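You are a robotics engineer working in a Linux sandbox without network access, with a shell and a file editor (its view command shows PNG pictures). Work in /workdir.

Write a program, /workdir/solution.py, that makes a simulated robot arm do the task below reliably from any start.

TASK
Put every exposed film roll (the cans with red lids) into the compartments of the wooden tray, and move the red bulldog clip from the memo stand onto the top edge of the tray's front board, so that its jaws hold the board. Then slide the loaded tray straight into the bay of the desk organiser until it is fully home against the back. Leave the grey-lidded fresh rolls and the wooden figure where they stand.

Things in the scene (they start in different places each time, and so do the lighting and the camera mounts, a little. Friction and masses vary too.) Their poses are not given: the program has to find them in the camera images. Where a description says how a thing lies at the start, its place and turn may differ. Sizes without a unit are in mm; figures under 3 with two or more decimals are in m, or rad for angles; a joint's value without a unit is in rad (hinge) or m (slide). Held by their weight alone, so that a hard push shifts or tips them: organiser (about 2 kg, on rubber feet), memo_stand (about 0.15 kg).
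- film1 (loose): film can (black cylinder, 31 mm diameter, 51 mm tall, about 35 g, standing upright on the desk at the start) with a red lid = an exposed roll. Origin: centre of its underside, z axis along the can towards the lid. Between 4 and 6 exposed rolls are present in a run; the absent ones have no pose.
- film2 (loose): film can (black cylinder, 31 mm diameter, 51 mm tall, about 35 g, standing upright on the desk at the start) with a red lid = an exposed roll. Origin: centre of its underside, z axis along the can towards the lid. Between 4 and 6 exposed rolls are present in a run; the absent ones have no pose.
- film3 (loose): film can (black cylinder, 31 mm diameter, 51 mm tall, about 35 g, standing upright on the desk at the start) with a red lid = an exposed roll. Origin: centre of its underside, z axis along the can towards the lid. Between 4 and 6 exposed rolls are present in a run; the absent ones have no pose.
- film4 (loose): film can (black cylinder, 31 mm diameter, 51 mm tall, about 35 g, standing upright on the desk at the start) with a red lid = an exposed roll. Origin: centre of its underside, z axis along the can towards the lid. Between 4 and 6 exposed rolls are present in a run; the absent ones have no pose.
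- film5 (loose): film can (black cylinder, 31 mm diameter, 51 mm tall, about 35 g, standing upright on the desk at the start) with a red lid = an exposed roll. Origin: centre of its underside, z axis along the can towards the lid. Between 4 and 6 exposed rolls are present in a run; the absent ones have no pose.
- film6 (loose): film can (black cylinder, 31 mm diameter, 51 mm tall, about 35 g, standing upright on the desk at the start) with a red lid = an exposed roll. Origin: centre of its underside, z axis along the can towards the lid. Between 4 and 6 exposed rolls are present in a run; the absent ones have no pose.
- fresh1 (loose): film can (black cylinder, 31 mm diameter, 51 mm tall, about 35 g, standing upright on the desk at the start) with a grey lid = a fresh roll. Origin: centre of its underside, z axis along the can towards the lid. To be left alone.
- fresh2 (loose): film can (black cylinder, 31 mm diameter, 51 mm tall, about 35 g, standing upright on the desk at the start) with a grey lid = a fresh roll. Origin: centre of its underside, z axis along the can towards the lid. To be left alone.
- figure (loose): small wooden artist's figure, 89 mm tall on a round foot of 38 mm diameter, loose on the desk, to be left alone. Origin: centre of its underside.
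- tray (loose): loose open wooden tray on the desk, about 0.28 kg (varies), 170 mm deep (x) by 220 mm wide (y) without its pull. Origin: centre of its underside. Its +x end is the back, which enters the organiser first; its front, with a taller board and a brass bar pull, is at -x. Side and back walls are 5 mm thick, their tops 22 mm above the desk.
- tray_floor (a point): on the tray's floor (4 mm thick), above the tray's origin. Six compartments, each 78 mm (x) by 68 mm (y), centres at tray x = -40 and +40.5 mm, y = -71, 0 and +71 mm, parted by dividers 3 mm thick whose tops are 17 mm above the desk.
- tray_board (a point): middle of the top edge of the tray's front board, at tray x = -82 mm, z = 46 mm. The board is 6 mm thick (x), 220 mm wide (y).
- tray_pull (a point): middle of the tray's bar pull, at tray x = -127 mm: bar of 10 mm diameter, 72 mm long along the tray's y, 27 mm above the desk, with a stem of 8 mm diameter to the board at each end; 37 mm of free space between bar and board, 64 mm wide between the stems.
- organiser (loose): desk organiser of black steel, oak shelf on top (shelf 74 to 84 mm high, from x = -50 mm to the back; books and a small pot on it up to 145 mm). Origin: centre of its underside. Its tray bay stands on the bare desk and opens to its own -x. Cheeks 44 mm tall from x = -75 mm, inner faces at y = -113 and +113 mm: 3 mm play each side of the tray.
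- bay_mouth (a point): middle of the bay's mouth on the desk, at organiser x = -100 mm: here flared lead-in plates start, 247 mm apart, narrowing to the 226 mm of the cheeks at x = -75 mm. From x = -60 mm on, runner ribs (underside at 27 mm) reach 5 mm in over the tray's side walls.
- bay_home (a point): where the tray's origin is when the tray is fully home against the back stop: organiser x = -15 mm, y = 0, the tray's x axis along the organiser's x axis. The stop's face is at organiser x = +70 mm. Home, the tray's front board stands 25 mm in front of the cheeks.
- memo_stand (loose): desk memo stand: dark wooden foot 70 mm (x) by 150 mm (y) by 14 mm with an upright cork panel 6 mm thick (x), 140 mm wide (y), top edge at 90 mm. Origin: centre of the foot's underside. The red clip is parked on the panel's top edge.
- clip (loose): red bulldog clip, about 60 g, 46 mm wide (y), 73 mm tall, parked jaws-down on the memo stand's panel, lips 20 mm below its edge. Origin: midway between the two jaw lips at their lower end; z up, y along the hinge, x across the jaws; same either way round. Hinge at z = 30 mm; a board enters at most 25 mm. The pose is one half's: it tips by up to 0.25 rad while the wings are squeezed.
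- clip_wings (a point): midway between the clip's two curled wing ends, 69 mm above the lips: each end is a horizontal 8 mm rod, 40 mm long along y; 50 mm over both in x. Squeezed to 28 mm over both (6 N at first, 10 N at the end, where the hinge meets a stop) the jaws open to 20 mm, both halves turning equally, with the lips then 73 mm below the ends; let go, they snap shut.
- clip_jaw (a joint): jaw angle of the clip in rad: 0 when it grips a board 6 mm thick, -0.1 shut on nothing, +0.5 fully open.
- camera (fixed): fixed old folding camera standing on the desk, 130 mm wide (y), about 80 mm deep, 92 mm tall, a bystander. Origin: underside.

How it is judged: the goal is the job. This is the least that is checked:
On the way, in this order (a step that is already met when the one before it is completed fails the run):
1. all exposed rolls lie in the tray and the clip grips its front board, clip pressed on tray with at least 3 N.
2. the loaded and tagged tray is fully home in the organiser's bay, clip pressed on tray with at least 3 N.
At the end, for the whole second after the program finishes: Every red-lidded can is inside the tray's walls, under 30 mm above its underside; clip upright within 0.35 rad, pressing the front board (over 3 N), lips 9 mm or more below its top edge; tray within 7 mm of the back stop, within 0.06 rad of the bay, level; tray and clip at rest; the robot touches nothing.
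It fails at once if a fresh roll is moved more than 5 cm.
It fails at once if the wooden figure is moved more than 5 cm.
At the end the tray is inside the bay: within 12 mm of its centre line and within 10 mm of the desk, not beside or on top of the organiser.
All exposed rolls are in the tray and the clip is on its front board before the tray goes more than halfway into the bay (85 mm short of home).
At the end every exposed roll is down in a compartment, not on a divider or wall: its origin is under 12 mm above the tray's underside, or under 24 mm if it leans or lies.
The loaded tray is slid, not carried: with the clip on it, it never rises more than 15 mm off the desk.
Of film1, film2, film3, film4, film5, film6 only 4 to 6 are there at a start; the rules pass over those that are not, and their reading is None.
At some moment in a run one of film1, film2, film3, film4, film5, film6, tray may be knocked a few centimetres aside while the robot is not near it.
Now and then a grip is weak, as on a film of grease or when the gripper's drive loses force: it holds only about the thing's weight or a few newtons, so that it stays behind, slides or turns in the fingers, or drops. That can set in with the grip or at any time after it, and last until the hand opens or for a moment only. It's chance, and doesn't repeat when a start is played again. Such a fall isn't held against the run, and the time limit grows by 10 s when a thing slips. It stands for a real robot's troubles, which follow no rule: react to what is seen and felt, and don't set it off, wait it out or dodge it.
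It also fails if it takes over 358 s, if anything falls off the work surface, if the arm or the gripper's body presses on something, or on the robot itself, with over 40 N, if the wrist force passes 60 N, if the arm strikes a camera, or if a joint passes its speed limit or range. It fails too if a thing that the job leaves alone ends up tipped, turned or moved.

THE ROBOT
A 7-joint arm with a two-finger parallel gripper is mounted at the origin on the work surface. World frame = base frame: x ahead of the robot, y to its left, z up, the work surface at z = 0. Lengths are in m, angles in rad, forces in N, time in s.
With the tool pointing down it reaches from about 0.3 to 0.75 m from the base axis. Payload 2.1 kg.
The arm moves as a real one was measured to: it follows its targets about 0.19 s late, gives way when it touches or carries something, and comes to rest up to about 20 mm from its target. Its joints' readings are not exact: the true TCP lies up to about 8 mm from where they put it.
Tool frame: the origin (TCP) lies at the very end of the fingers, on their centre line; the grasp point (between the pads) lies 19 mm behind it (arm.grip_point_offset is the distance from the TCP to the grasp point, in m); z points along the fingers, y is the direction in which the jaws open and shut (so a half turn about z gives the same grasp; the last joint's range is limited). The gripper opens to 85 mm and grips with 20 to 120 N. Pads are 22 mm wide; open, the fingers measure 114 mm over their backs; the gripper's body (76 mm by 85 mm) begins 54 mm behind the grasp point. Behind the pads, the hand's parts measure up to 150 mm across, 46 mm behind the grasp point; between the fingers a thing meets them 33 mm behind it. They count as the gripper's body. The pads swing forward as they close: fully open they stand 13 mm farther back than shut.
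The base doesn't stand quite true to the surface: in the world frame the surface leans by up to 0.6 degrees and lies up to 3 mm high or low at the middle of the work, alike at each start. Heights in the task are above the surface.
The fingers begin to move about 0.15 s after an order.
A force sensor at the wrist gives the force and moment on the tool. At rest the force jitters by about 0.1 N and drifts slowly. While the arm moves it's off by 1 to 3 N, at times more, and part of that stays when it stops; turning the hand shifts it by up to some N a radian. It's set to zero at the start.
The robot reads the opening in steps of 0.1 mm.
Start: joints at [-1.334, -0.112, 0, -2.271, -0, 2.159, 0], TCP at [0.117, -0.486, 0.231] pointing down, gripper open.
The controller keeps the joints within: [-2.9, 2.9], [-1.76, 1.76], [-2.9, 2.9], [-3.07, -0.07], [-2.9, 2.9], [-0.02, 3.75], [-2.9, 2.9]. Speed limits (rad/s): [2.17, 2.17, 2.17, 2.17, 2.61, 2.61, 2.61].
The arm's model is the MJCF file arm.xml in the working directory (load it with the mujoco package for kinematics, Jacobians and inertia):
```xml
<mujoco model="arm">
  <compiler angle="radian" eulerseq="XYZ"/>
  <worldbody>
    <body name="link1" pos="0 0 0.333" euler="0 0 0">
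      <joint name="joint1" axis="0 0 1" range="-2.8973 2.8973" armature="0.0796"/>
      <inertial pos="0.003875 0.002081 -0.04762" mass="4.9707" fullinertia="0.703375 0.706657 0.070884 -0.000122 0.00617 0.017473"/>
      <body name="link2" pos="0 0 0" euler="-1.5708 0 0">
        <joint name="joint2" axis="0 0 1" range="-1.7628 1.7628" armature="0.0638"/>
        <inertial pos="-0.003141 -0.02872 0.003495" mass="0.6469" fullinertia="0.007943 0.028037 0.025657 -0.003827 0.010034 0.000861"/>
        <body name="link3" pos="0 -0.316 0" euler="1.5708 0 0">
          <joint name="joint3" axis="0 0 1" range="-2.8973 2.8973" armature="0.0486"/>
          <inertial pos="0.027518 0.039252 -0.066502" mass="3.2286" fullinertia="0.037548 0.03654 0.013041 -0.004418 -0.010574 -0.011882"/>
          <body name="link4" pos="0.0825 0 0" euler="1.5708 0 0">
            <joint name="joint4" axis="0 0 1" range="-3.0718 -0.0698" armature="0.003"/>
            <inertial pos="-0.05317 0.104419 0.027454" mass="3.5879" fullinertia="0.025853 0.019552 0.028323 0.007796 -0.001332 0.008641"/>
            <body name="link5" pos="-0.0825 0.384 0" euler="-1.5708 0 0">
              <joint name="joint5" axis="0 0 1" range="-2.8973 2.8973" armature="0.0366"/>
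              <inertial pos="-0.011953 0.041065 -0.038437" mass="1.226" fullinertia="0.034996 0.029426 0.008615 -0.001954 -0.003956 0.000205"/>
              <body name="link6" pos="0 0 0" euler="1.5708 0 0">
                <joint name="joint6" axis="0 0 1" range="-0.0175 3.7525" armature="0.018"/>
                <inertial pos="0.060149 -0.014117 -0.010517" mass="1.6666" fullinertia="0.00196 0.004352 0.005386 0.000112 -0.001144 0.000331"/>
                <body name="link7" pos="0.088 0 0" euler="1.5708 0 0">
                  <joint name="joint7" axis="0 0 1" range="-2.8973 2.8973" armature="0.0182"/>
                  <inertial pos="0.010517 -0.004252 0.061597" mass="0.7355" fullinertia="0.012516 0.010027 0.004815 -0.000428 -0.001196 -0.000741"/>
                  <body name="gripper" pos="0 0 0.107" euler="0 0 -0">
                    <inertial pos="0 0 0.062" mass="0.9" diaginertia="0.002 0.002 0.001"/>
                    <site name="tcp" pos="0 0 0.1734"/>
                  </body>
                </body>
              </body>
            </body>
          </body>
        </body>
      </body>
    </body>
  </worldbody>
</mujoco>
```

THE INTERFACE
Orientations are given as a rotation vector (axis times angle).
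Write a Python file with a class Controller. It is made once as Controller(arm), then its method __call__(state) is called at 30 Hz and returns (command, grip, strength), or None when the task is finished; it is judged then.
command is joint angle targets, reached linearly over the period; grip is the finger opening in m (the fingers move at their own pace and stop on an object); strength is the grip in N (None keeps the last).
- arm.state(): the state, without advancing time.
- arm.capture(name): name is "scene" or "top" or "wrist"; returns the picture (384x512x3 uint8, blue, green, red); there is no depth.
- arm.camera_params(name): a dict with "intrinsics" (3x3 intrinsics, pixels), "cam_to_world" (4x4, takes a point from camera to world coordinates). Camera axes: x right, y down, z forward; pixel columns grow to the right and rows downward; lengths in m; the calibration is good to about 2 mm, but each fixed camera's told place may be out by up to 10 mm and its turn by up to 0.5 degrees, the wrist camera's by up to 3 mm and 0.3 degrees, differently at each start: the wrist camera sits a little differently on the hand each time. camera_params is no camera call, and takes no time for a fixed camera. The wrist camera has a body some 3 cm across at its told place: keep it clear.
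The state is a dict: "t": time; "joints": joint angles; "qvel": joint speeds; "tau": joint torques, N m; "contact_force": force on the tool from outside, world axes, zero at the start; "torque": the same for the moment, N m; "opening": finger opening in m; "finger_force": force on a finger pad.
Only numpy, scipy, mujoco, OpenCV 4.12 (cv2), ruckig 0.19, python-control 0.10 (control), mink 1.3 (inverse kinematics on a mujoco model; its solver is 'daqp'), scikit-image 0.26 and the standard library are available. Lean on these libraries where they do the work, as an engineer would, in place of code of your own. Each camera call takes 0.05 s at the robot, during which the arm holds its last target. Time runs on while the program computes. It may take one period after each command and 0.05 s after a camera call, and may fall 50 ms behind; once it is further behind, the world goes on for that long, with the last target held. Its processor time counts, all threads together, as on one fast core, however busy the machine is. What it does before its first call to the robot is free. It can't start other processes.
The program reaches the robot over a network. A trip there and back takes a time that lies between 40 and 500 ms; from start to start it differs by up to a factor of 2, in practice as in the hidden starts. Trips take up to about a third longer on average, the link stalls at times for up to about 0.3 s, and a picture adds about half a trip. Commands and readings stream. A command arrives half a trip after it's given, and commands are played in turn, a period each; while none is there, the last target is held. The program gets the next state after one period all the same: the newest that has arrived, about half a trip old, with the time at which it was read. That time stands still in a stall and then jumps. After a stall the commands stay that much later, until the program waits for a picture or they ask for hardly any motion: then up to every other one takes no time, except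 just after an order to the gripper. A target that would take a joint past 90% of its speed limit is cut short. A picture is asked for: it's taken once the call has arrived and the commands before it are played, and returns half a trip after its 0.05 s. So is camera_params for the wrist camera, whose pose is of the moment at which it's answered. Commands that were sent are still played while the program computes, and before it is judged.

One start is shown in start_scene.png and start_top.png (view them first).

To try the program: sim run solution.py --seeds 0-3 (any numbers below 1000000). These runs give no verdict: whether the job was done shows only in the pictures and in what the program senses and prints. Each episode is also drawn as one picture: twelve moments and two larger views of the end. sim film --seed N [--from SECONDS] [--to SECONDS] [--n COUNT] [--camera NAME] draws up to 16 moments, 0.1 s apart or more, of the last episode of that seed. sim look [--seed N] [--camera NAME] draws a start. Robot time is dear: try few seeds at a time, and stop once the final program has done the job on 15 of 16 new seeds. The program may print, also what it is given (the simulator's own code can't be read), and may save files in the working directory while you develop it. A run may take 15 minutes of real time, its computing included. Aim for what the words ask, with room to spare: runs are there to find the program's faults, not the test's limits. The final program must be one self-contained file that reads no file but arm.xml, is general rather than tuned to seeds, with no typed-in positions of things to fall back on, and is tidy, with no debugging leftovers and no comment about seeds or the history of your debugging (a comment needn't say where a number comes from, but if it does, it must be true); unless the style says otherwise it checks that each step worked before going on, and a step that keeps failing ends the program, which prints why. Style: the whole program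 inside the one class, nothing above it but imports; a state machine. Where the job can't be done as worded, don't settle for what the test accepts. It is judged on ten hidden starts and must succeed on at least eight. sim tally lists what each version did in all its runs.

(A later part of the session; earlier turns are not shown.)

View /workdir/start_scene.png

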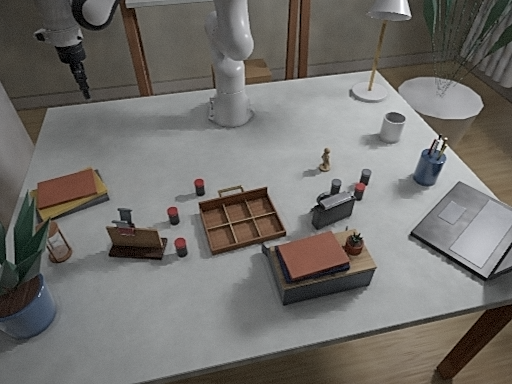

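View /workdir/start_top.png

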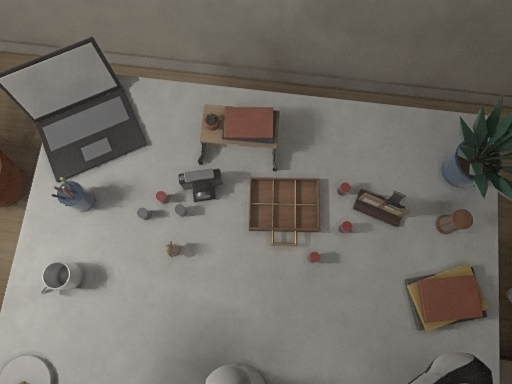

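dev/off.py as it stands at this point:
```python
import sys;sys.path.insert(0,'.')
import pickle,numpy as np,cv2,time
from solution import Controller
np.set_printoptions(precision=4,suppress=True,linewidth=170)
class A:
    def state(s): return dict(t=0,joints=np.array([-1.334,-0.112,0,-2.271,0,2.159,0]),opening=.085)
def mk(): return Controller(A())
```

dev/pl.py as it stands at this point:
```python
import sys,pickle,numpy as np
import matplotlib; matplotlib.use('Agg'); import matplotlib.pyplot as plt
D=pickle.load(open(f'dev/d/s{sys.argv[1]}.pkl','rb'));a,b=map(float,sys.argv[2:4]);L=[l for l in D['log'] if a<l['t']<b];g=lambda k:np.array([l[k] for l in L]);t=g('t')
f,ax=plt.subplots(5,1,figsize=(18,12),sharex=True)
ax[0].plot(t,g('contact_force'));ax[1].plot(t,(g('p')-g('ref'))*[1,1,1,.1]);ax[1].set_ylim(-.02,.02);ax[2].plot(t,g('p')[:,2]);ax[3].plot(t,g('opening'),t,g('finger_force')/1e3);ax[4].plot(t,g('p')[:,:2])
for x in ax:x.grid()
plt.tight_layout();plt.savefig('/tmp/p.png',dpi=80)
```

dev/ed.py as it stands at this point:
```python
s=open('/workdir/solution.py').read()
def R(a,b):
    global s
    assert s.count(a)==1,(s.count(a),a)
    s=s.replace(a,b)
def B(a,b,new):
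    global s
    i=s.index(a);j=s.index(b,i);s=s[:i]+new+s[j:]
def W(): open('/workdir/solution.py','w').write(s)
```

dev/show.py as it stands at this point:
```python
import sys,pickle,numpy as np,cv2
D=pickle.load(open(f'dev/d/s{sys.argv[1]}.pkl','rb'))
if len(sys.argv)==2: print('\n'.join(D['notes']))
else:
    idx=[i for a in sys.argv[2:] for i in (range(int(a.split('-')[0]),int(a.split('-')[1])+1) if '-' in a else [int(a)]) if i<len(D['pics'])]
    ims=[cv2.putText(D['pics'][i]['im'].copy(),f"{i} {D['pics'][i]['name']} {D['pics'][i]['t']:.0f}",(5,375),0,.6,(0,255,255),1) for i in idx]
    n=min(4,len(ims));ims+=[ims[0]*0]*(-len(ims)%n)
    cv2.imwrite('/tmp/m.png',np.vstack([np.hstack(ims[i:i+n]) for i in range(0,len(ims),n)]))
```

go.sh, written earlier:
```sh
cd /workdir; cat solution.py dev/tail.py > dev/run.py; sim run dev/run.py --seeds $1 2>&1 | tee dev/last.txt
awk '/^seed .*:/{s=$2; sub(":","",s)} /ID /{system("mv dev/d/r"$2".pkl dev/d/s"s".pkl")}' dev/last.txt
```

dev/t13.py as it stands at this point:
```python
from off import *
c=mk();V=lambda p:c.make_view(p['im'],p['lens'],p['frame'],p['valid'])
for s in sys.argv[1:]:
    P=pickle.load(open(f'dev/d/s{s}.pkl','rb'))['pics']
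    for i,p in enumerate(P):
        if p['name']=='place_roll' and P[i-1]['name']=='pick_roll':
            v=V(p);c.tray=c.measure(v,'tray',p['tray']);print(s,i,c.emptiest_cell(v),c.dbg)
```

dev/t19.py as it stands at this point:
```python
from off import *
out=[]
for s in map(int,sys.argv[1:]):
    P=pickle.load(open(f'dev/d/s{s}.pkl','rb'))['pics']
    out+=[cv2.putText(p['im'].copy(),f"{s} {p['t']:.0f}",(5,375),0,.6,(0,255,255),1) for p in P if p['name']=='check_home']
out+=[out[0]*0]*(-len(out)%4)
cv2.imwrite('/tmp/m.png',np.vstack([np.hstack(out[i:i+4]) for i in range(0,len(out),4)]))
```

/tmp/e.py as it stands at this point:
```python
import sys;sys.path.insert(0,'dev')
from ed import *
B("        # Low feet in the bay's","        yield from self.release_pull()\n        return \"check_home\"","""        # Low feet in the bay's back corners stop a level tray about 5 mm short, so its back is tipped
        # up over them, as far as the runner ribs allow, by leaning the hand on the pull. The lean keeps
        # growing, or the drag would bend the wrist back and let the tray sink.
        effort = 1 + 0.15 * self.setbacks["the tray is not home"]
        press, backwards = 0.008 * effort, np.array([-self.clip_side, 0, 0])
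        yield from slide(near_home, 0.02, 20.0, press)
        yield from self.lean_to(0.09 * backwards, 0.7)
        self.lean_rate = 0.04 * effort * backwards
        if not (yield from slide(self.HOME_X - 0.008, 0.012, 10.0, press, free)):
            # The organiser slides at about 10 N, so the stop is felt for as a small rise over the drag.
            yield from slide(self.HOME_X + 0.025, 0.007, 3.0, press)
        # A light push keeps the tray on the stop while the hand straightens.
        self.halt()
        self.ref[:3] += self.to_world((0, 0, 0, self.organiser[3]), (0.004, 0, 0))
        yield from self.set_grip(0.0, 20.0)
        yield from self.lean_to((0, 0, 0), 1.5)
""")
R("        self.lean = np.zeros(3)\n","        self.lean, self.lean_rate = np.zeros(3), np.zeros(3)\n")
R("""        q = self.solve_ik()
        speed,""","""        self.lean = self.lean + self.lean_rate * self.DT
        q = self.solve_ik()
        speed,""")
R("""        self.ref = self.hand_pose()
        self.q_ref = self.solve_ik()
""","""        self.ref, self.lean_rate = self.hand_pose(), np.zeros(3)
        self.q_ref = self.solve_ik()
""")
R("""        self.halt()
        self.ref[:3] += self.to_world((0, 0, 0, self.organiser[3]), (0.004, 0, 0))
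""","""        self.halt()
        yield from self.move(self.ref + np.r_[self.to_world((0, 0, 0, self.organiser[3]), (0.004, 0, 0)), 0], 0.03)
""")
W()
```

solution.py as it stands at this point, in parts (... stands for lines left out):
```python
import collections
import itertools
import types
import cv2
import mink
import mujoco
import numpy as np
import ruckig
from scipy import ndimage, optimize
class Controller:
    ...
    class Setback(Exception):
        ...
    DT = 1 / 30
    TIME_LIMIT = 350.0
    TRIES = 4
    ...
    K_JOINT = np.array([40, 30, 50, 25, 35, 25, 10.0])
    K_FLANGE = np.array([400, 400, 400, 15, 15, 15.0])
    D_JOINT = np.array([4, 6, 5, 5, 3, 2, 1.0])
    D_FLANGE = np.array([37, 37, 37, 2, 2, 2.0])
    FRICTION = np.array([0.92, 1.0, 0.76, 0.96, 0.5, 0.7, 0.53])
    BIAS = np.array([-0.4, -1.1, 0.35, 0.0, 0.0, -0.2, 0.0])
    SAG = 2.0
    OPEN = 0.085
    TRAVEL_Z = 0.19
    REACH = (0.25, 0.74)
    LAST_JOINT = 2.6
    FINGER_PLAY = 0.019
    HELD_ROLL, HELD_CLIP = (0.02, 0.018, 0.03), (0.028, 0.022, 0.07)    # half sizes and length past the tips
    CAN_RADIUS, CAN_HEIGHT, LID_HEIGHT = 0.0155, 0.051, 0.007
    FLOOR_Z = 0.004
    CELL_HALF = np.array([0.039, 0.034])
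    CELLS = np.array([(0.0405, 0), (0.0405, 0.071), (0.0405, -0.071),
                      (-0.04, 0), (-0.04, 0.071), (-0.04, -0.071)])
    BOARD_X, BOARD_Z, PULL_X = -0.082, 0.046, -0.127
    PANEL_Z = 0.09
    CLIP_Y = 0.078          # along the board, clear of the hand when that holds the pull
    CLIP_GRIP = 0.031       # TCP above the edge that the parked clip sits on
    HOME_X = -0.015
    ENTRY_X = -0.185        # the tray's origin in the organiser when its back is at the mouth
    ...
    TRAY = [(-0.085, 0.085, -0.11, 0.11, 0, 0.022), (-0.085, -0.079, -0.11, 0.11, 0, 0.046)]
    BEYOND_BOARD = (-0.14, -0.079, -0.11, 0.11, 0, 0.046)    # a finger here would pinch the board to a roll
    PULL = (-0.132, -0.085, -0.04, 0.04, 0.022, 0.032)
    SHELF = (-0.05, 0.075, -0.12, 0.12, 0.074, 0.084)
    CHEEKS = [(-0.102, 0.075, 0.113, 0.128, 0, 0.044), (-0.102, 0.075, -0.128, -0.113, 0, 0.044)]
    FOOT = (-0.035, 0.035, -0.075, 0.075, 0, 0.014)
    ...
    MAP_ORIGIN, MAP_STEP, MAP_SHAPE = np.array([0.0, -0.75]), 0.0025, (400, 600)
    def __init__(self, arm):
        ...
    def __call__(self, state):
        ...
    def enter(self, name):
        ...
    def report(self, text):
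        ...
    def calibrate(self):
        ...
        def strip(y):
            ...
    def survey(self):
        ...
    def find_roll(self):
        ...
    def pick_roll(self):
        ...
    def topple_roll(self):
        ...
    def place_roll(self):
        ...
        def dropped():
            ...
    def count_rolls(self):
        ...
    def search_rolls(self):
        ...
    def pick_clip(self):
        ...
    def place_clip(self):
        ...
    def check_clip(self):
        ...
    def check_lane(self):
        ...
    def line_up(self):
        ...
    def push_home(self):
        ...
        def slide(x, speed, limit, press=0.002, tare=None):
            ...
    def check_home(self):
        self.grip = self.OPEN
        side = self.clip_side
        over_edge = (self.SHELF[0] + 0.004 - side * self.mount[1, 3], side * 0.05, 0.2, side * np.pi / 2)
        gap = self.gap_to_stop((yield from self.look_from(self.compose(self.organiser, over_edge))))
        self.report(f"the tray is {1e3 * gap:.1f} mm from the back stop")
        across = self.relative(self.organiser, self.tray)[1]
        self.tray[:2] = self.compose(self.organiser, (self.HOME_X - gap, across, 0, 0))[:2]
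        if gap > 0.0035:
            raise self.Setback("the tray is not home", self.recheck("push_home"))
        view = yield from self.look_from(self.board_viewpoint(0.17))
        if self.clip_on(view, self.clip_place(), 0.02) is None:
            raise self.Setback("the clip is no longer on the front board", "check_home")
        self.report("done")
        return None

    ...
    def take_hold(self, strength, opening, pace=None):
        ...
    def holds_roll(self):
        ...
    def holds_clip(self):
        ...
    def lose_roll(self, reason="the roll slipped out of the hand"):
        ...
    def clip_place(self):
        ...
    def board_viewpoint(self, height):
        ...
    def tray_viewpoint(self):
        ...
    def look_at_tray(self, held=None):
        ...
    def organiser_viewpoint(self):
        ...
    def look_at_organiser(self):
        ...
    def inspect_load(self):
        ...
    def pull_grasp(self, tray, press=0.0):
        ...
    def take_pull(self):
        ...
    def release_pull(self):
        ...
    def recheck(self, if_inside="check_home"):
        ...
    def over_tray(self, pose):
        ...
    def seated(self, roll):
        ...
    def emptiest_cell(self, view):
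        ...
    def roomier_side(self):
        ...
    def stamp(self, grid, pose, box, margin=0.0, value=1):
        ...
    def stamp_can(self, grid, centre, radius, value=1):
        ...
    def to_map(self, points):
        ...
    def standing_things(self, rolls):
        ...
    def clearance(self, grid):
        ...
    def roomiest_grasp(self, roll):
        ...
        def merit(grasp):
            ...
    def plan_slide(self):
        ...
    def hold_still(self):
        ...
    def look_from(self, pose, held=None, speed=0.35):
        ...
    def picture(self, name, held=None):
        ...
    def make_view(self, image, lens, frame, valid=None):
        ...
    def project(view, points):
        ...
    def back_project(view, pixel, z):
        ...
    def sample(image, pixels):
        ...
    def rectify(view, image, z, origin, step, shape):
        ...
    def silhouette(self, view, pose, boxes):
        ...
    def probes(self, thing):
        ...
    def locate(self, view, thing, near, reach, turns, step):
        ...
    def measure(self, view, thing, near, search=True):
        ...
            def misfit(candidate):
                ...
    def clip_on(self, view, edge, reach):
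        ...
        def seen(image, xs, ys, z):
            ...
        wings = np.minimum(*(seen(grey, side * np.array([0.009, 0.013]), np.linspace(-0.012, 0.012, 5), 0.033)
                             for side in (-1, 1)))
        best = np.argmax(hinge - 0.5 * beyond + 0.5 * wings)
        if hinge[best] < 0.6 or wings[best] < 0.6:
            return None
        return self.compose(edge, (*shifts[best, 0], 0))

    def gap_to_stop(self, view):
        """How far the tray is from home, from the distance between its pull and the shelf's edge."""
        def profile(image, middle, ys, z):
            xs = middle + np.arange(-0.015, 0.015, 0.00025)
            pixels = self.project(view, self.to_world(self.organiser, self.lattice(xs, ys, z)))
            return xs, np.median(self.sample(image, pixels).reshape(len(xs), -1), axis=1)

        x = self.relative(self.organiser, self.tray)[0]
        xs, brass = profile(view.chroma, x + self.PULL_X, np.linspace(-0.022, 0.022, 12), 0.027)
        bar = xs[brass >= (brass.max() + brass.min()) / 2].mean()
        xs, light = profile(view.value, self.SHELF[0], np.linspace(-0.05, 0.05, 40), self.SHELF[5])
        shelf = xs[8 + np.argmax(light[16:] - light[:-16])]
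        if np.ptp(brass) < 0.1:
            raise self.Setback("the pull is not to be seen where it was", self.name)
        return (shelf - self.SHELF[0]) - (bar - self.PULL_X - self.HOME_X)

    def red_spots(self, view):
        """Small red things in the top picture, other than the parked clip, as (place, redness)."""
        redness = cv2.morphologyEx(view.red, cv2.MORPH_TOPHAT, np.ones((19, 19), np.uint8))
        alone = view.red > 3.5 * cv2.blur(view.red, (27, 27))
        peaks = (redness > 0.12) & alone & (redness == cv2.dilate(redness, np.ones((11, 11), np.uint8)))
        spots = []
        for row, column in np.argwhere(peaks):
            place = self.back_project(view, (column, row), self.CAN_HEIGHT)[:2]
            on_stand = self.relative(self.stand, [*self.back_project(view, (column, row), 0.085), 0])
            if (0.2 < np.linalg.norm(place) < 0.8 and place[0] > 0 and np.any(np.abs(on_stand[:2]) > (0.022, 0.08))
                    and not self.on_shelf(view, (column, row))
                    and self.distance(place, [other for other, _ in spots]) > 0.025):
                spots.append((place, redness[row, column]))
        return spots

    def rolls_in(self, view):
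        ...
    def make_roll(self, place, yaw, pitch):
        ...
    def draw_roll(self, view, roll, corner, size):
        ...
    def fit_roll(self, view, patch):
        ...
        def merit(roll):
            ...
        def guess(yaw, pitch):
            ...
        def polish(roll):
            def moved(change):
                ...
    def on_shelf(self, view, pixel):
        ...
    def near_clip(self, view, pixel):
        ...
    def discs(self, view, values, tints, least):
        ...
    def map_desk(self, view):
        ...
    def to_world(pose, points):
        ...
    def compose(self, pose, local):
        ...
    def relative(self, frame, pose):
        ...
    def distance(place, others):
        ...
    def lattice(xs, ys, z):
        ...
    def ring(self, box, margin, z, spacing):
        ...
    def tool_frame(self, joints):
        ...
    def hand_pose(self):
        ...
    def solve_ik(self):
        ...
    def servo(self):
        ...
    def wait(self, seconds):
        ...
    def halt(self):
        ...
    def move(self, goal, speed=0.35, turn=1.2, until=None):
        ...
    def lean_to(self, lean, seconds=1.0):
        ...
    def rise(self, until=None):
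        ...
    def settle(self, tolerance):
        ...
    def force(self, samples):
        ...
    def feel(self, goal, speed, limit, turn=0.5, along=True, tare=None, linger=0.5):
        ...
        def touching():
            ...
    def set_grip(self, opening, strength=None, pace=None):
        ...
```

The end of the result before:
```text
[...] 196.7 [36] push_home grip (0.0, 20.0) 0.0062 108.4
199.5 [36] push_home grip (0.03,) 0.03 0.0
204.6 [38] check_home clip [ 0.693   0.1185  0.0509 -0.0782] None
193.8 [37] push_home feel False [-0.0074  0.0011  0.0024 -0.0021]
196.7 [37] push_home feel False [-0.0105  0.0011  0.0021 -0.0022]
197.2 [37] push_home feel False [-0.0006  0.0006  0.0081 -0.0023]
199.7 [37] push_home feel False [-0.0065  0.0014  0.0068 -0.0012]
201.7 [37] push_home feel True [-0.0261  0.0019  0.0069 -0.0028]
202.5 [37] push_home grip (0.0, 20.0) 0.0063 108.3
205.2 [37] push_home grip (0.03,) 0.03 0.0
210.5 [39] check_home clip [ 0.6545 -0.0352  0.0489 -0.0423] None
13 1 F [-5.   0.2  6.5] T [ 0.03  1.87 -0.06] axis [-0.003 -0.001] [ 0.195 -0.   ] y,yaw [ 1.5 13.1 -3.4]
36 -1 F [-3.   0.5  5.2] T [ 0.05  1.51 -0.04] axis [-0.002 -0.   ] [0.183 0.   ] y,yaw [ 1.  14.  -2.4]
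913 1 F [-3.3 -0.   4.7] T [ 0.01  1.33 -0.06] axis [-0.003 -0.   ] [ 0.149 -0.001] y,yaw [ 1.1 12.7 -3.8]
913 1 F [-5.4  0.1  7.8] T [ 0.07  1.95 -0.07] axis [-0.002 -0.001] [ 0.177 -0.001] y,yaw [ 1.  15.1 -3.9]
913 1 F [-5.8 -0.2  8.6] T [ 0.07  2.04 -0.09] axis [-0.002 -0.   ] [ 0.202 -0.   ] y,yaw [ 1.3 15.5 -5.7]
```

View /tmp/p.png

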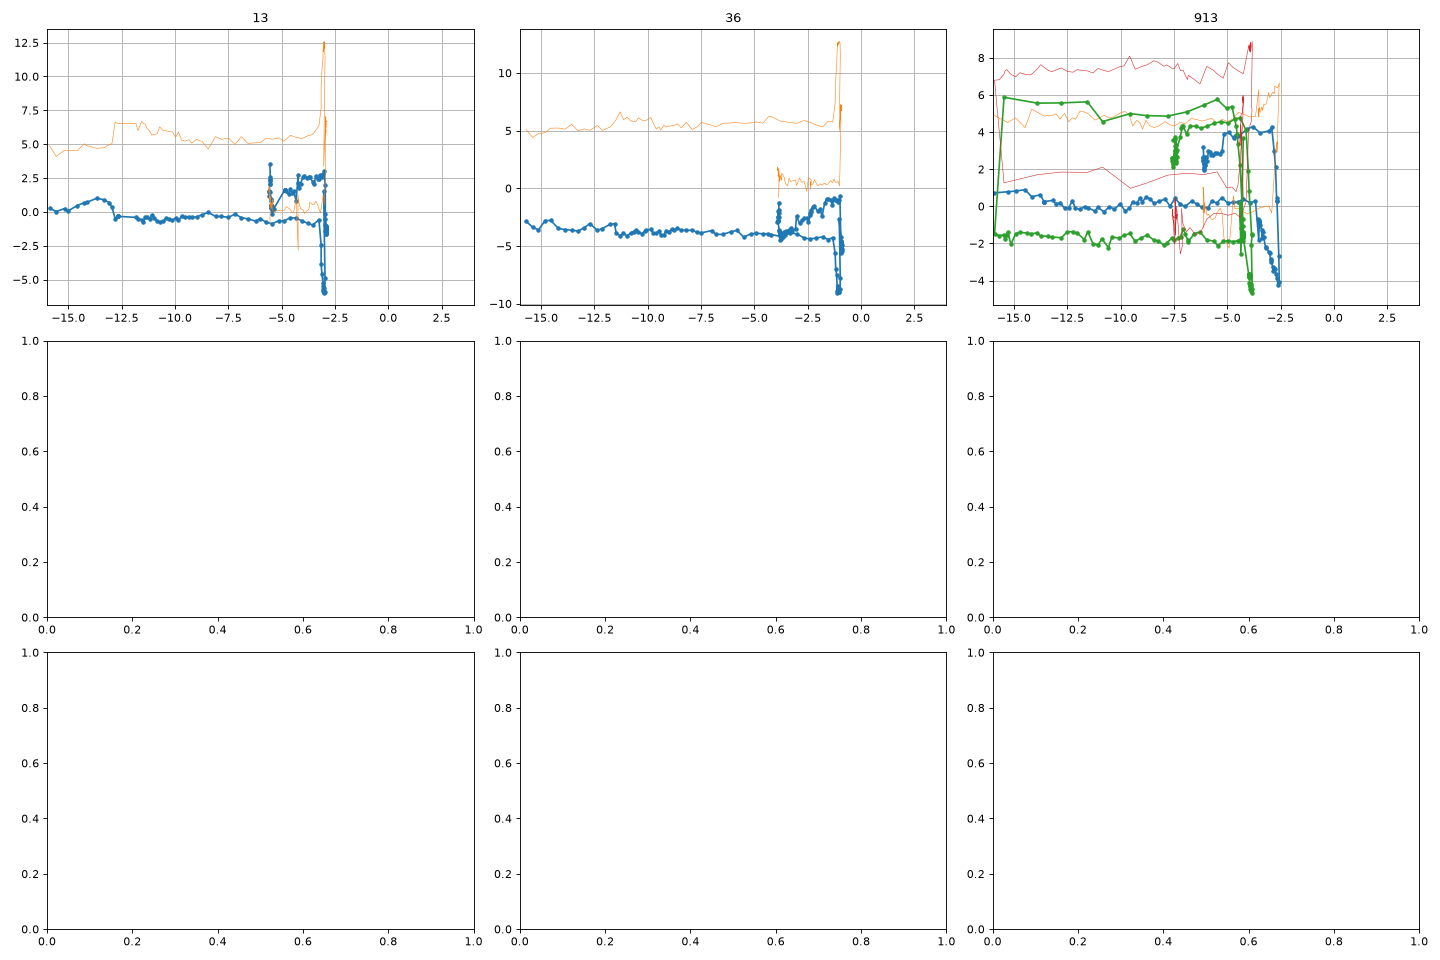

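```bash
cd /workdir && cat > dev/t23.py <<'EOF'
from off import *
c=mk();V=lambda p:c.make_view(p['im'],p['lens'],p['frame'],p['valid']);out=[]
for s in map(int,sys.argv[1:]):
    p=pickle.load(open(f'dev/d/s{s}.pkl','rb'))['pics'][-1];v=V(p);o=p['org'];sd=p['side'] or -1
    pts=c.to_world(o,np.array([[(x,sd*y,.045) for y in np.linspace(.03,.135,630)] for x in np.linspace(-.115,-.04,450)]).reshape(-1,3))
    u=c.project(v,pts).astype(np.float32).reshape(450,-1,2);im=cv2.remap(p['im'],u[...,0],u[...,1],cv2.INTER_CUBIC)
    im=np.uint8(255*(im/255)**.7);im[90,::8]=(0,255,0);im[126,::8]=(0,255,0);im[240,::8]=(0,255,0);cv2.putText(im,f"{s}",(10,30),0,.9,(255,255,0));out.append(im)
out+=[out[0]*0]*(-len(out)%3)
cv2.imwrite('/tmp/m.png',np.vstack([np.hstack(out[i:i+3]) for i in range(0,len(out),3)]))
EOF
python dev/t23.py 13 36 51 9 7 900 14 5 10; python dev/pl.py 13 190 201
```

View /tmp/m.png

View /tmp/p.png

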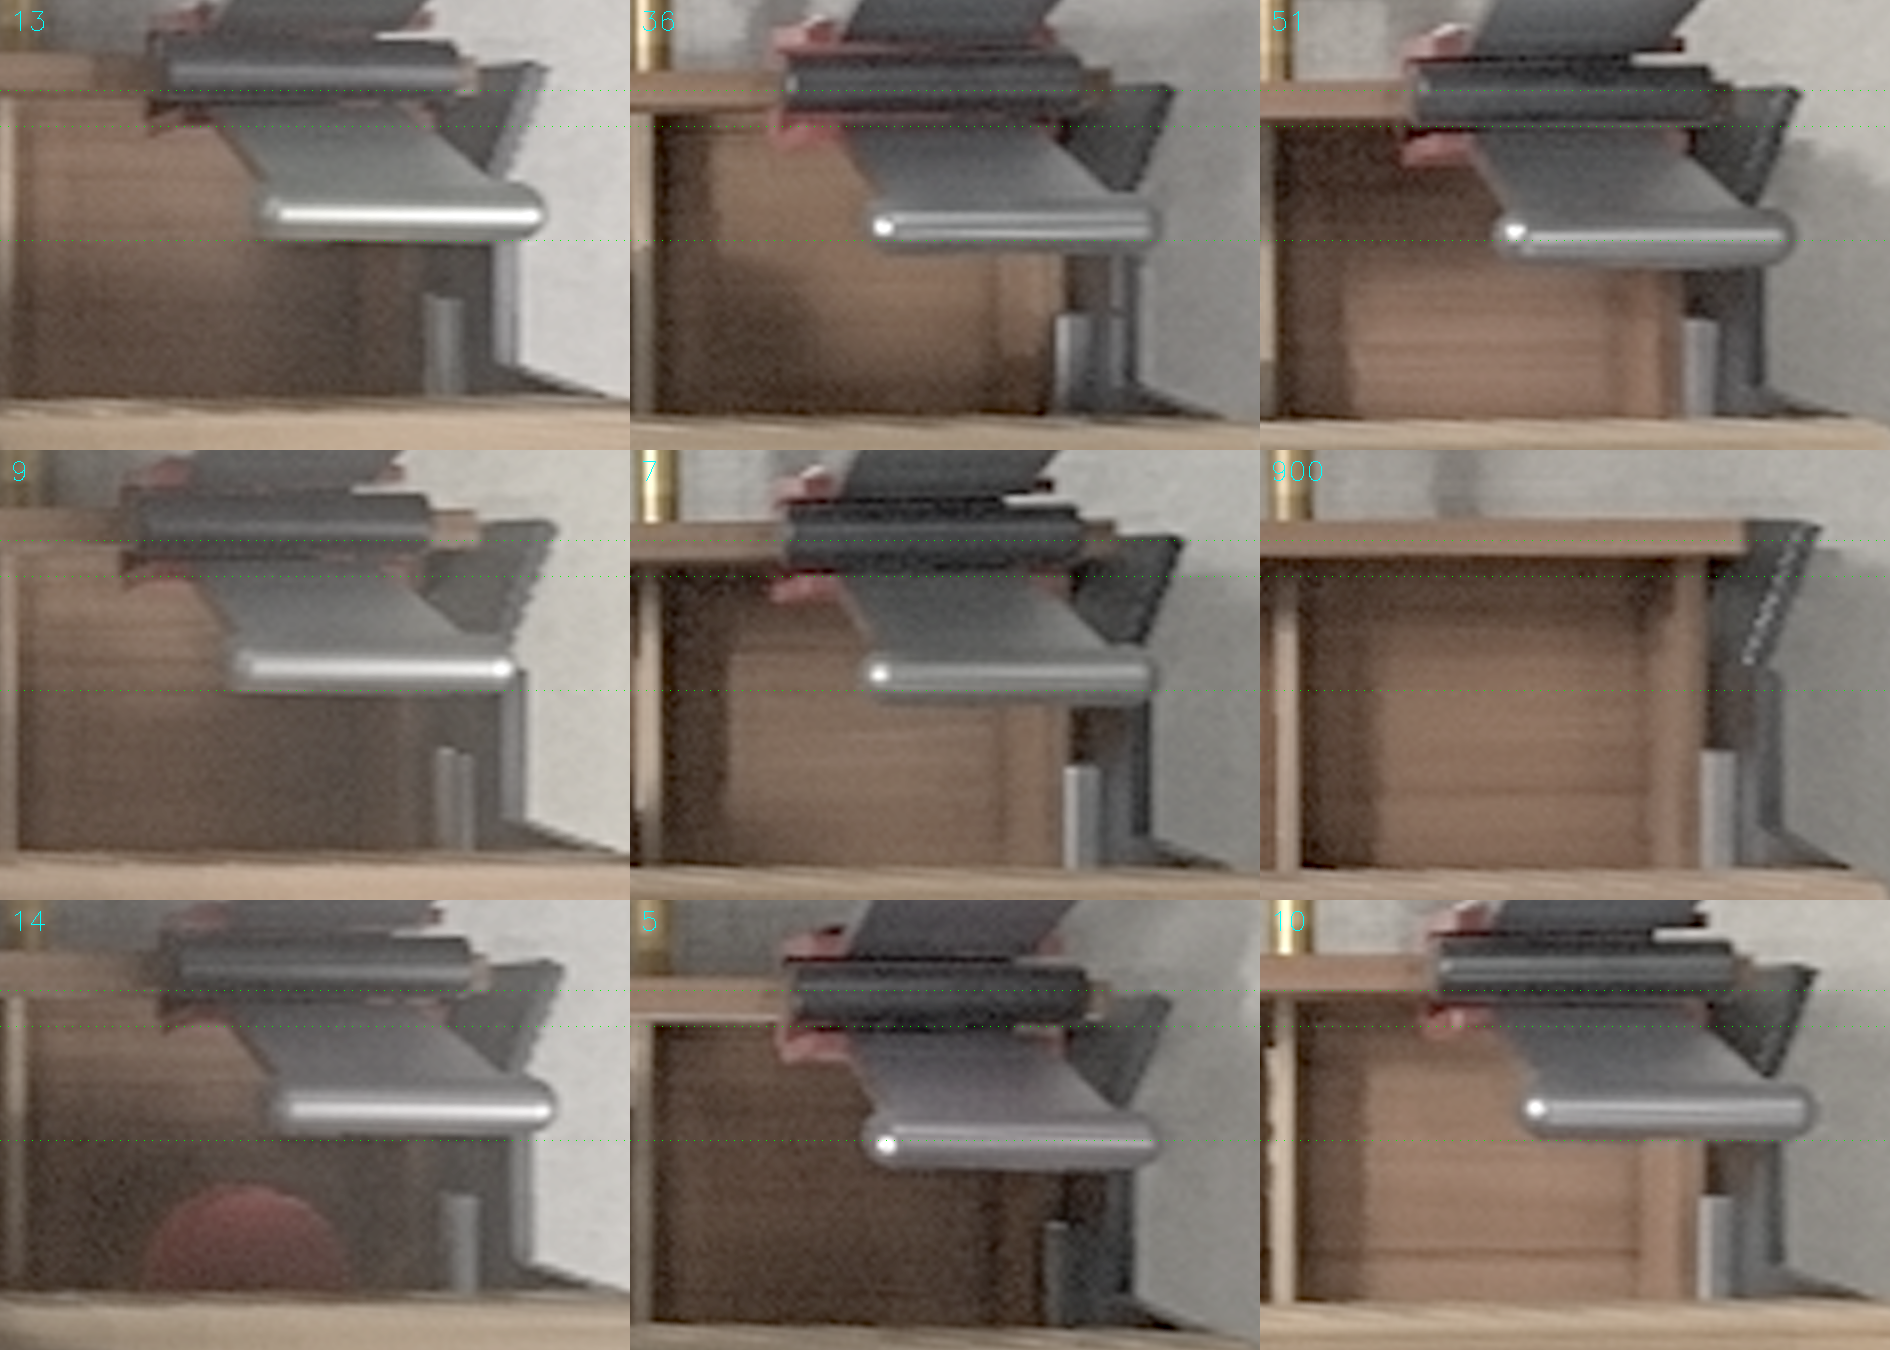

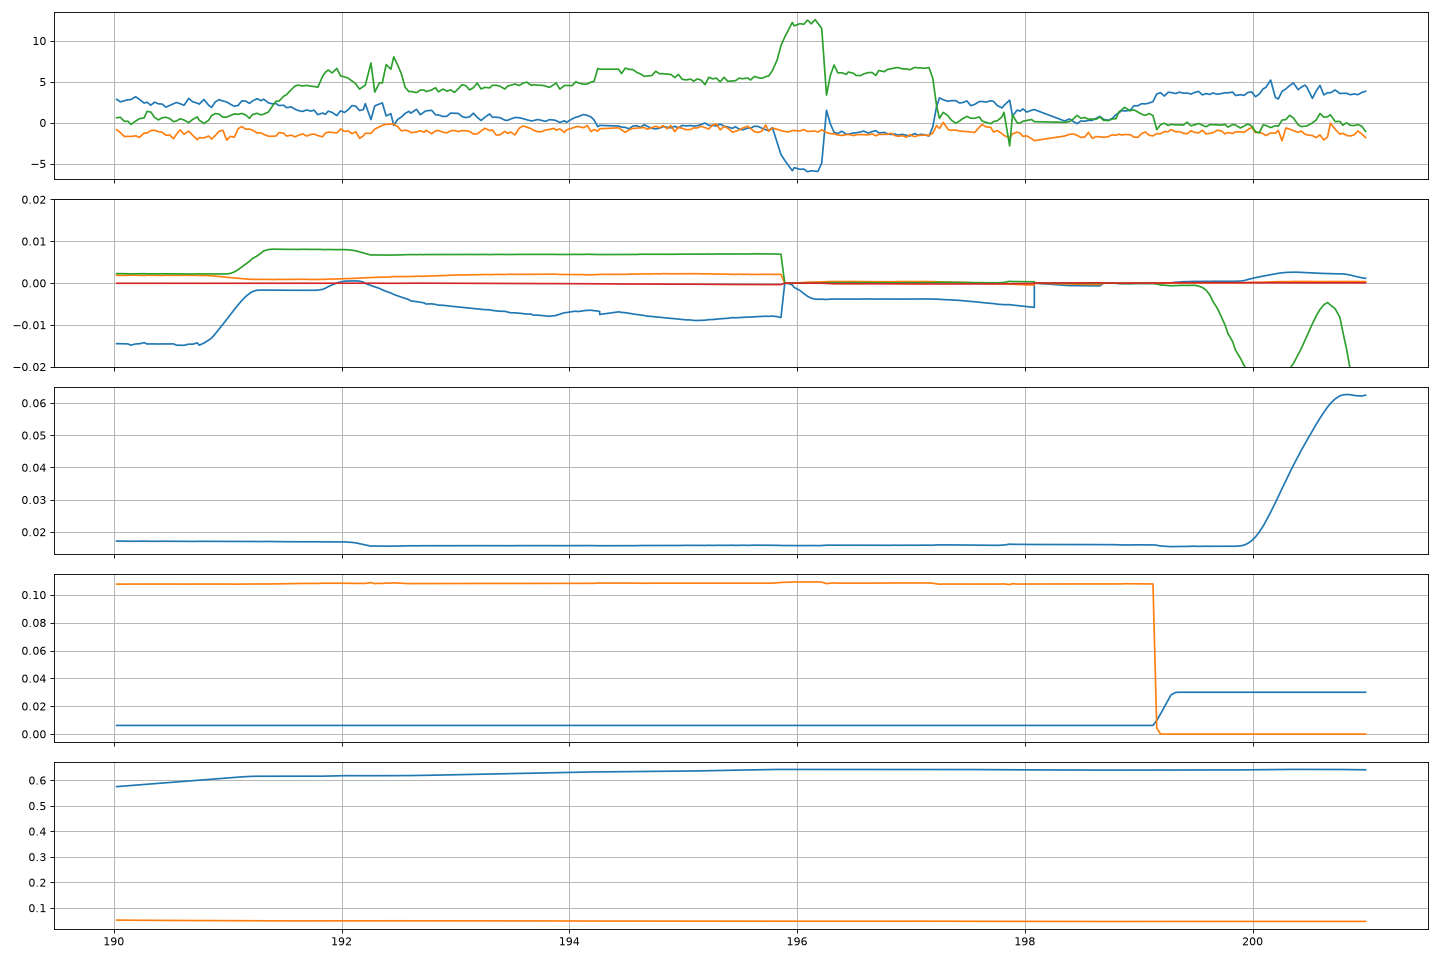

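```bash
cd /workdir && cat > /tmp/e.py <<'EOF'
import sys;sys.path.insert(0,'dev')
from ed import *
R("        yield from self.set_grip(0.0, 20.0)\n","")
B("    def gap_to_stop","    def red_spots",'''    def gap_to_stop(self, view):
        """How far the tray is from home, from the distance between its board's top edge and the shelf's."""
        def step(image, middle, ys, z, reach):
            xs = middle + np.arange(-reach - 0.001, reach + 0.001, 0.00025)
            pixels = self.project(view, self.to_world(self.organiser, self.lattice(xs, ys, z)))
            profile = np.median(self.sample(image, pixels).reshape(len(xs), -1), axis=1)
            rise = profile[8:] - profile[:-8]
            return xs[4 + np.argmax(rise)], rise.max()

        front = self.TRAY[1][0]
        expected = self.relative(self.organiser, self.tray)[0] + front
        board, contrast = step(view.warm, expected, np.linspace(-0.024, 0.024, 25), self.BOARD_Z, 0.015)
        shelf, _ = step(view.value, self.SHELF[0], np.linspace(-0.05, 0.05, 40), self.SHELF[5], 0.015)
        if contrast < 0.03:
            raise self.Setback("the front board is not to be seen where it was", self.name)
        return (shelf - self.SHELF[0]) - (board - front - self.HOME_X)

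''')
W()
EOF
python /tmp/e.py; cat > dev/t24.py <<'EOF'
from off import *
import matplotlib; matplotlib.use('Agg'); import matplotlib.pyplot as plt
c=mk();V=lambda p:c.make_view(p['im'],p['lens'],p['frame'],p['valid']);f,ax=plt.subplots(3,3,figsize=(18,11));ax=iter(ax.ravel())
for s,i in ((913,37),(913,38),(913,39),(913,40),(914,-1),(13,-2),(36,-2),(51,-2),(9,-2)):
    p=pickle.load(open(f'dev/d/s{s}.pkl','rb'))['pics'][i];v=V(p);c.organiser,c.tray=p['org'],p['tray'];g=c.gap_to_stop(v);print(s,i,round(g*1e3,1))
    a=next(ax);xs=np.arange(-.12,-.085,.00025);u=c.project(v,c.to_world(c.organiser,c.lattice(xs,np.linspace(-.024,.024,25),.046)))
    for im,k in((v.warm,4),(v.value,1)):a.plot(xs*1e3+100,k*np.median(c.sample(im,u).reshape(len(xs),-1),1))
    xs=np.arange(-.07,-.035,.00025);u=c.project(v,c.to_world(c.organiser,c.lattice(xs,np.linspace(-.05,.05,25),.084)));a.plot(xs*1e3+50,np.median(c.sample(v.value,u).reshape(len(xs),-1),1));a.grid();a.set_title(f'{s} {i} {g*1e3:.1f}')
plt.tight_layout();plt.savefig('/tmp/p.png',dpi=80)
EOF
python dev/t24.py
```

View /tmp/p.png

```text
913 37 4.8
913 38 5.7
913 39 6.6
913 40 5.6
914 -1 6.8
13 -2 4.2
36 -2 1.3
51 -2 -5.0
9 -2 3.9
```

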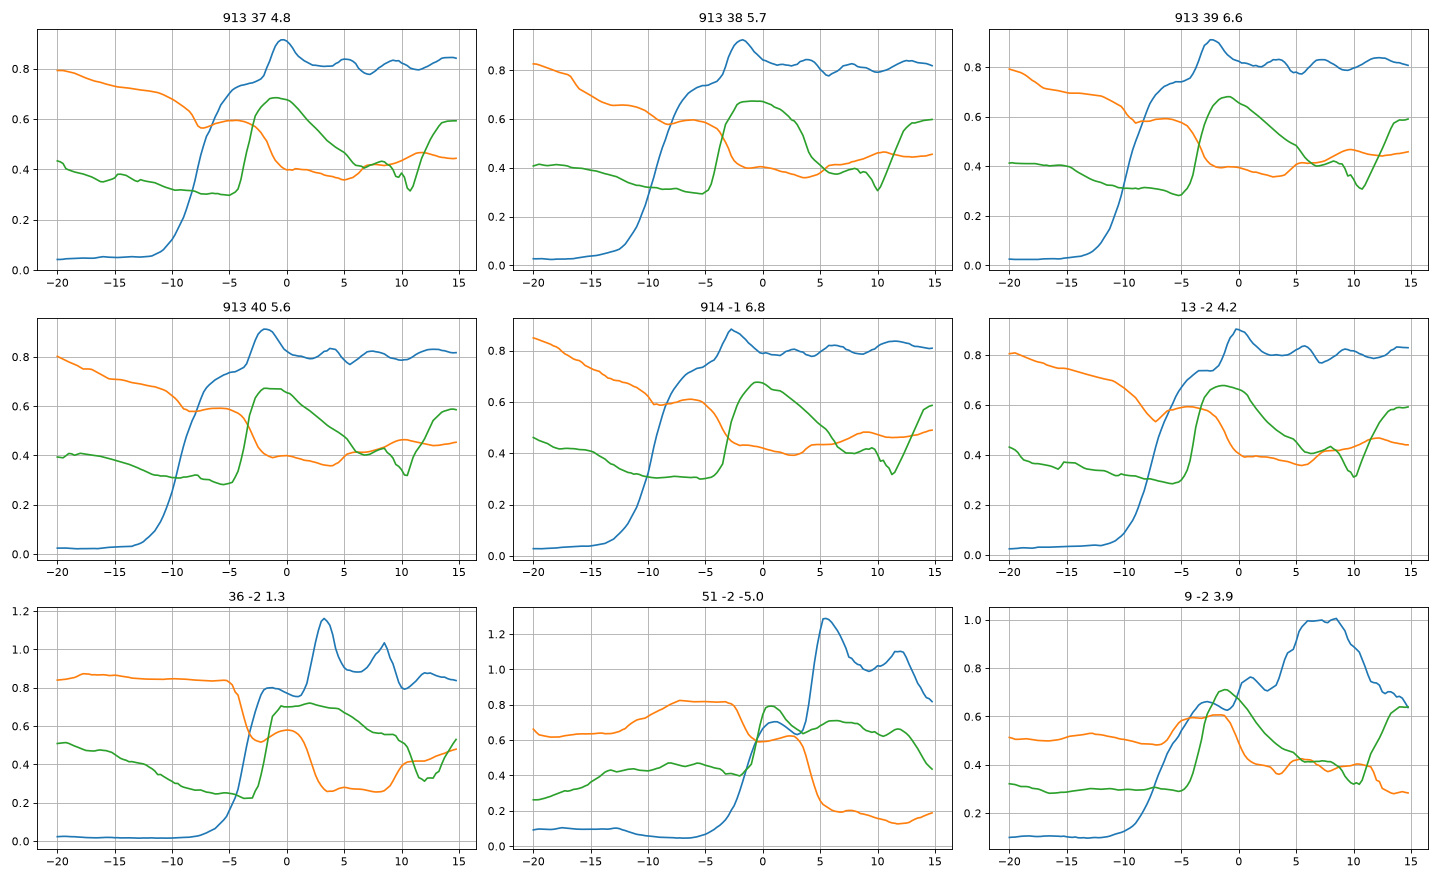

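```bash
cd /workdir && cat > /tmp/e.py <<'EOF'
import sys;sys.path.insert(0,'dev')
from ed import *
B("    def gap_to_stop","    def red_spots",'''    def gap_to_stop(self, view):
        """How far the tray is from home, from the distance between its pull and the shelf's edge."""
        def profile(image, middle, ys, z):
            xs = middle + np.arange(-0.015, 0.015, 0.00025)
            pixels = self.project(view, self.to_world(self.organiser, self.lattice(xs, ys, z)))
            return xs, np.median(self.sample(image, pixels).reshape(len(xs), -1), axis=1)

        x = self.relative(self.organiser, self.tray)[0]
        xs, brass = profile(view.chroma, x + self.PULL_X, np.linspace(-0.022, 0.022, 12), 0.027)
        if np.ptp(brass) < 0.1:
            raise self.Setback("the pull is not to be seen where it was", self.name)
        bar = xs[brass >= (brass.max() + brass.min()) / 2].mean()
        xs, light = profile(view.value, self.SHELF[0], np.linspace(-0.05, 0.05, 40), self.SHELF[5])
        xs, rise = xs[4:-4], light[8:] - light[:-8]
        shelf = xs[np.argmax(rise * (np.abs(xs - self.SHELF[0]) < 0.008))]
        return (shelf - self.SHELF[0]) - (bar - self.PULL_X - self.HOME_X)

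''')
R("        if gap > 0.0035:\n","        if gap > 0.0045:    # a tray that touches the stop reads up to 3.5 mm\n")
W()
EOF
python /tmp/e.py; python dev/t24.py; sed -n '/def push_home/,/shared steps/p' solution.py; sed -n '/def pick_roll/,/def topple_roll/p' solution.py
```

```text
913 37 4.1
913 38 5.4
913 39 5.8
913 40 5.1
914 -1 7.5
13 -2 3.2
36 -2 1.8
51 -2 0.7
9 -2 2.7
    def push_home(self):
        """Push the tray straight in until the back stop holds it."""
        def slide(x, speed, limit, press=0.002, tare=None):
            goal = self.pull_grasp(self.compose(self.organiser, (x, 0, 0, 0)), press)
            return self.feel(goal, speed, limit, turn=0.1, tare=tare, linger=0)

        free = yield from self.take_pull()
        start, near_home = self.relative(self.organiser, self.tray)[0], self.HOME_X - 0.028
        for x, speed in ((self.ENTRY_X - 0.01, 0.04), (self.ENTRY_X + 0.05, 0.02), (near_home, 0.035)):
            if (x > start or x == near_home) and (yield from slide(x, speed, 6.0, tare=free)):
                yield from self.release_pull()
                raise self.Setback("the tray jammed on its way in", self.recheck("push_home"))
        # Low feet in the bay's back corners stop a level tray about 5 mm short, so its back is tipped
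        # up over them, as far as the runner ribs allow, by leaning the hand on the pull. The lean keeps
        # growing, or the drag would bend the wrist back and let the tray sink.
        effort = 1 + 0.15 * self.setbacks["the tray is not home"]
        press, backwards = 0.008 * effort, np.array([-self.clip_side, 0, 0])
        yield from slide(near_home, 0.02, 20.0, press)
        yield from self.lean_to(0.09 * backwards, 0.7)
        self.lean_rate = 0.04 * effort * backwards
        if not (yield from slide(self.HOME_X - 0.008, 0.012, 10.0, press, free)):
            # The organiser slides at about 10 N, so the stop is felt for as a small rise over the drag.
            yield from slide(self.HOME_X + 0.025, 0.007, 3.0, press)
        # A light push keeps the tray on the stop while the hand straightens.
        self.halt()
        yield from self.move(self.ref + np.r_[self.to_world((0, 0, 0, self.organiser[3]), (0.004, 0, 0)), 0], 0.03)
        yield from self.lean_to((0, 0, 0), 1.5)
        yield from self.release_pull()
        return "check_home"

    def check_home(self):
        self.grip = self.OPEN
        side = self.clip_side
        over_edge = (self.SHELF[0] + 0.004 - side * self.mount[1, 3], side * 0.05, 0.2, side * np.pi / 2)
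        gap = self.gap_to_stop((yield from self.look_from(self.compose(self.organiser, over_edge))))
        self.report(f"the tray is {1e3 * gap:.1f} mm from the back stop")
        across = self.relative(self.organiser, self.tray)[1]
        self.tray[:2] = self.compose(self.organiser, (self.HOME_X - gap, across, 0, 0))[:2]
        if gap > 0.0045:    # a tray that touches the stop reads up to 3.5 mm
            raise self.Setback("the tray is not home", self.recheck("push_home"))
        view = yield from self.look_from(self.board_viewpoint(0.17))
        if self.clip_on(view, self.clip_place(), 0.02) is None:
            raise self.Setback("the clip is no longer on the front board", "check_home")
        self.report("done")
        return None

    # ------------------------------------------------------------------ shared steps
    def pick_roll(self):
        """Take the roll with the hand turned to where there is most room."""
        roll = self.roll
        yaw, roll.width = self.roomiest_grasp(roll)
        self.grip = opening = roll.width + self.FINGER_PLAY
        view = yield from self.look_from([*roll.pose[:2], self.TRAVEL_Z - 0.01, yaw])
        seen = min(self.rolls_in(view), key=lambda other: self.distance(other.pose, [roll.pose]), default=None)
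        if seen is None or self.distance(seen.pose, [roll.pose]) > 0.01 or seen.standing != roll.standing:
            # What twice fails to look like a roll from closer up is taken to be something else.
            again = self.distance(roll.pose, self.doubts) < 0.025
            (self.dismissed if again else self.leads).append(roll.pose[:2])
            self.doubts.append(roll.pose)
            raise self.Setback("the roll is not where it was", "find_roll")
        # A roll that leans in the tray is taken with the fingertips above the dividers.
        in_tray = self.over_tray(seen.pose)
        height = 0.026 if roll.standing else 0.014 if in_tray else 0.003 + 0.02 * abs(seen.pitch)
        grasp = np.r_[seen.pose[:2], seen.pose[2] + height, yaw]
        yield from self.move([*grasp[:2], 0.11, yaw], 0.2)
        yield from self.settle(0.002)
        free = self.force(8)
        touched = yield from self.feel(grasp, 0.07 if roll.standing else 0.04, 4.0)
        if touched and self.hand_pose()[2] > grasp[2] + 0.018:
            yield from self.rise()
            self.leads.append(roll.pose[:2])
            raise self.Setback("the hand met something on the way down to a roll", "find_roll")
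        yield from self.take_hold(40.0, opening)
        self.stamp_can(self.vacant, seen.pose, 0.026)
        held = self.hand_pose()
        roll.grip_height = held[2] - seen.pose[2]
        pinched = in_tray and roll.width < 0.04 and self.state["opening"] > roll.width + 0.0015
        if in_tray and self.holds_roll() and not pinched:
            yield from self.move(self.ref + (0, 0, 0.02, 0), 0.04)
            yield from self.wait(1.0)
            pinched = (free - self.force(8))[2] > 2.0    # the tray's weight
            if pinched:
                yield from self.move(held, 0.04)
        if pinched:
            self.bad_grasps.append(grasp)
            yield from self.lose_roll("the fingers caught more than the roll")
        if self.holds_roll():
            yield from self.move(self.ref + (0, 0, 0.05, 0), 0.12)
            yield from self.rise(until=lambda: not self.holds_roll())
        if not self.holds_roll():
            yield from self.lose_roll()
        return "topple_roll" if roll.pitch < -1 else "place_roll"

    def topple_roll(self):
```

```bash
cd /workdir && cat > /tmp/e.py <<'EOF'
import sys;sys.path.insert(0,'dev')
from ed import *
B("""        if self.state["opening"] < 0.02:
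            raise self.Setback("the clip fell""","        # The wing ends drop","""        target = self.compose(self.clip_place(), (0, 0, self.CLIP_GRIP, self.clip_side * np.pi / 2))
        yield from self.move(target + (0, 0, 0.042, 0), 0.08)
        yield from self.settle(0.001)
        if self.state["opening"] < 0.02:
            raise self.Setback("the clip fell out of the hand", None)
        if not self.holds_clip():
            # The wings have forced the fingers apart: stand the shut lips on the edge and grip afresh.
            yield from self.feel(target + (0, 0, 0.019, 0), 0.018, 2.5)
            yield from self.set_grip(0.055, pace=0.04)
            yield from self.take_hold(40.0, 0.055, pace=0.04)
            yield from self.rise()
            raise self.Setback("the clip's jaws had shut", "place_clip")
        touched = yield from self.feel(target - (0, 0, 0.016, 0), 0.018, 2.5)
        if not self.holds_clip():
            yield from self.set_grip(0.055, pace=0.04)
            yield from self.take_hold(40.0, 0.055, pace=0.04)
            yield from self.rise()
            raise self.Setback("the clip's jaws had shut", "place_clip")
        if touched and self.hand_pose()[2] > target[2] + 0.019:
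            yield from self.rise()
            raise self.Setback("the clip's lips did not pass the board's edge", "place_clip")
""")
B("""        if not self.holds_clip():
            # The wings have forced""","        if touched and self.hand_pose()[2] > target[2] + 0.019","""        touched = False
        if self.holds_clip():
            touched = yield from self.feel(target - (0, 0, 0.016, 0), 0.018, 2.5, until=lambda: not self.holds_clip())
        if not self.holds_clip():
            # The wings have forced the fingers apart: rest the clip on the board and grip afresh.
            if self.ref[2] > target[2] + 0.019:
                yield from self.feel(target + (0, 0, 0.019, 0), 0.018, 2.5)
            yield from self.set_grip(0.055, pace=0.04)
            yield from self.take_hold(40.0, 0.055, pace=0.04)
            yield from self.rise()
            raise self.Setback("the clip's jaws shut too soon", "place_clip")
""")
R("""        touched = False
        if self.holds_clip():
            touched = yield from self.feel(target - (0, 0, 0.016, 0), 0.018, 2.5, until=lambda: not self.holds_clip())
""","""        touched = yield from self.feel(target - (0, 0, 0.016, 0), 0.018, 2.5, until=lambda: not self.holds_clip())
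""")
R("tare=None, linger=0.5):","tare=None, linger=0.5, until=None):")
R('''"""A guarded move; returns True if the force against it (or any way) rose past the limit."""''',
  '''"""A guarded move; returns True if the force against it (or any way) passed the limit, or `until` held."""''')
R("""            force = self.force(4) - tare
            return np.linalg.norm(force) > (2.5 * limit if along else limit) or along and -force @ heading > limit
""","""            force = self.force(4) - tare
            if until and until():
                return True
            return np.linalg.norm(force) > (2.5 * limit if along else limit) or along and -force @ heading > limit
""")
W()
EOF
python /tmp/e.py; cat > dev/x6.py <<'EOF'

_B2=Controller
class Controller(_B2):
    weak=0
    def find_roll(s):
        s.roll_count=0; s.leads=[]
        yield
        return 'pick_clip'
    def check_lane(s):
        yield
    def __call__(s,st):
        r=super().__call__(st)
        if r is None: return r
        if s.name=='place_clip' and s.weak==0: s.weak=1; print('WEAK')
        if s.weak==1 and r[1]>.053: s.weak=2
        return (r[0],max(r[1],.047),r[2]) if s.weak==1 else r
EOF
sh dev/go.sh 11 dev/x6.py; python dev/show.py 11 | tail -22
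```

```text
seed 11: ran (47.89 s, 0.86 s of it while the program computed)
  peaks (forces smoothed over 0.04 s; joint_speed as a share of its limit): {'wrist_N': 5.32, 'joint_speed': 0.6}
  printed:
    ID e95a00e7
       8.8 s  survey: 6 exposed rolls to load
    WEAK
      34.3 s  place_clip: the clip's jaws shut too soon
      45.9 s  check_clip: the clip is on the front board
seed 11 drawn, picture: /workdir/pics/film_35_11.png
1 run
1.0 [-1] calibrate grip (0.0,) 0.0 0.0
5.4 [2] survey tray [ 0.5645  0.0117  0.0028 -0.0824]
7.3 [3] survey organiser [ 0.7771 -0.0402  0.001  -0.1154]
8.8 [4] survey organiser [ 0.7763 -0.0402  0.     -0.1185]
11.5 [5] pick_clip stand [0.6357 0.2849 0.006  0.0531]
11.5 [5] pick_clip clip [0.6346 0.3049 0.096  0.0531] None
13.5 [6] pick_clip stand [0.6356 0.2868 0.0037 0.0356]
13.5 [6] pick_clip clip [0.635  0.3047 0.0937 0.0356] None
17.0 [6] pick_clip feel False [-0.0011 -0.0005  0.0013  0.0016]
20.4 [6] pick_clip grip (0.0, 40.0, 0.04) 0.0273 39.0
25.2 [7] place_clip tray [ 0.5638  0.0098  0.0046 -0.0711]
26.8 [8] place_clip tray [ 0.5637  0.0088  0.004  -0.076 ]
28.8 [8] place_clip feel True [-0.0004  0.0003  0.0567 -0.0028]
30.6 [8] place_clip feel False [-0.0006  0.0004  0.0003 -0.002 ]
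31.4 [8] place_clip grip (0.055,) 0.055 0.0
33.3 [8] place_clip grip (0.0, 40.0, 0.04) 0.0273 39.5
35.4 [9] place_clip tray [ 0.5634  0.0089  0.0042 -0.0751]
36.9 [10] place_clip tray [ 0.5638  0.0085  0.004  -0.0752]
41.6 [10] place_clip feel True [0.0001 0.0008 0.0191 0.0002]
43.6 [10] place_clip grip (0.066,) 0.066 0.0
45.9 [11] check_clip tray [ 0.5625  0.0098  0.0023 -0.0721]
45.9 [11] check_clip clip [ 0.475  -0.0631  0.0483 -0.0721] None
```

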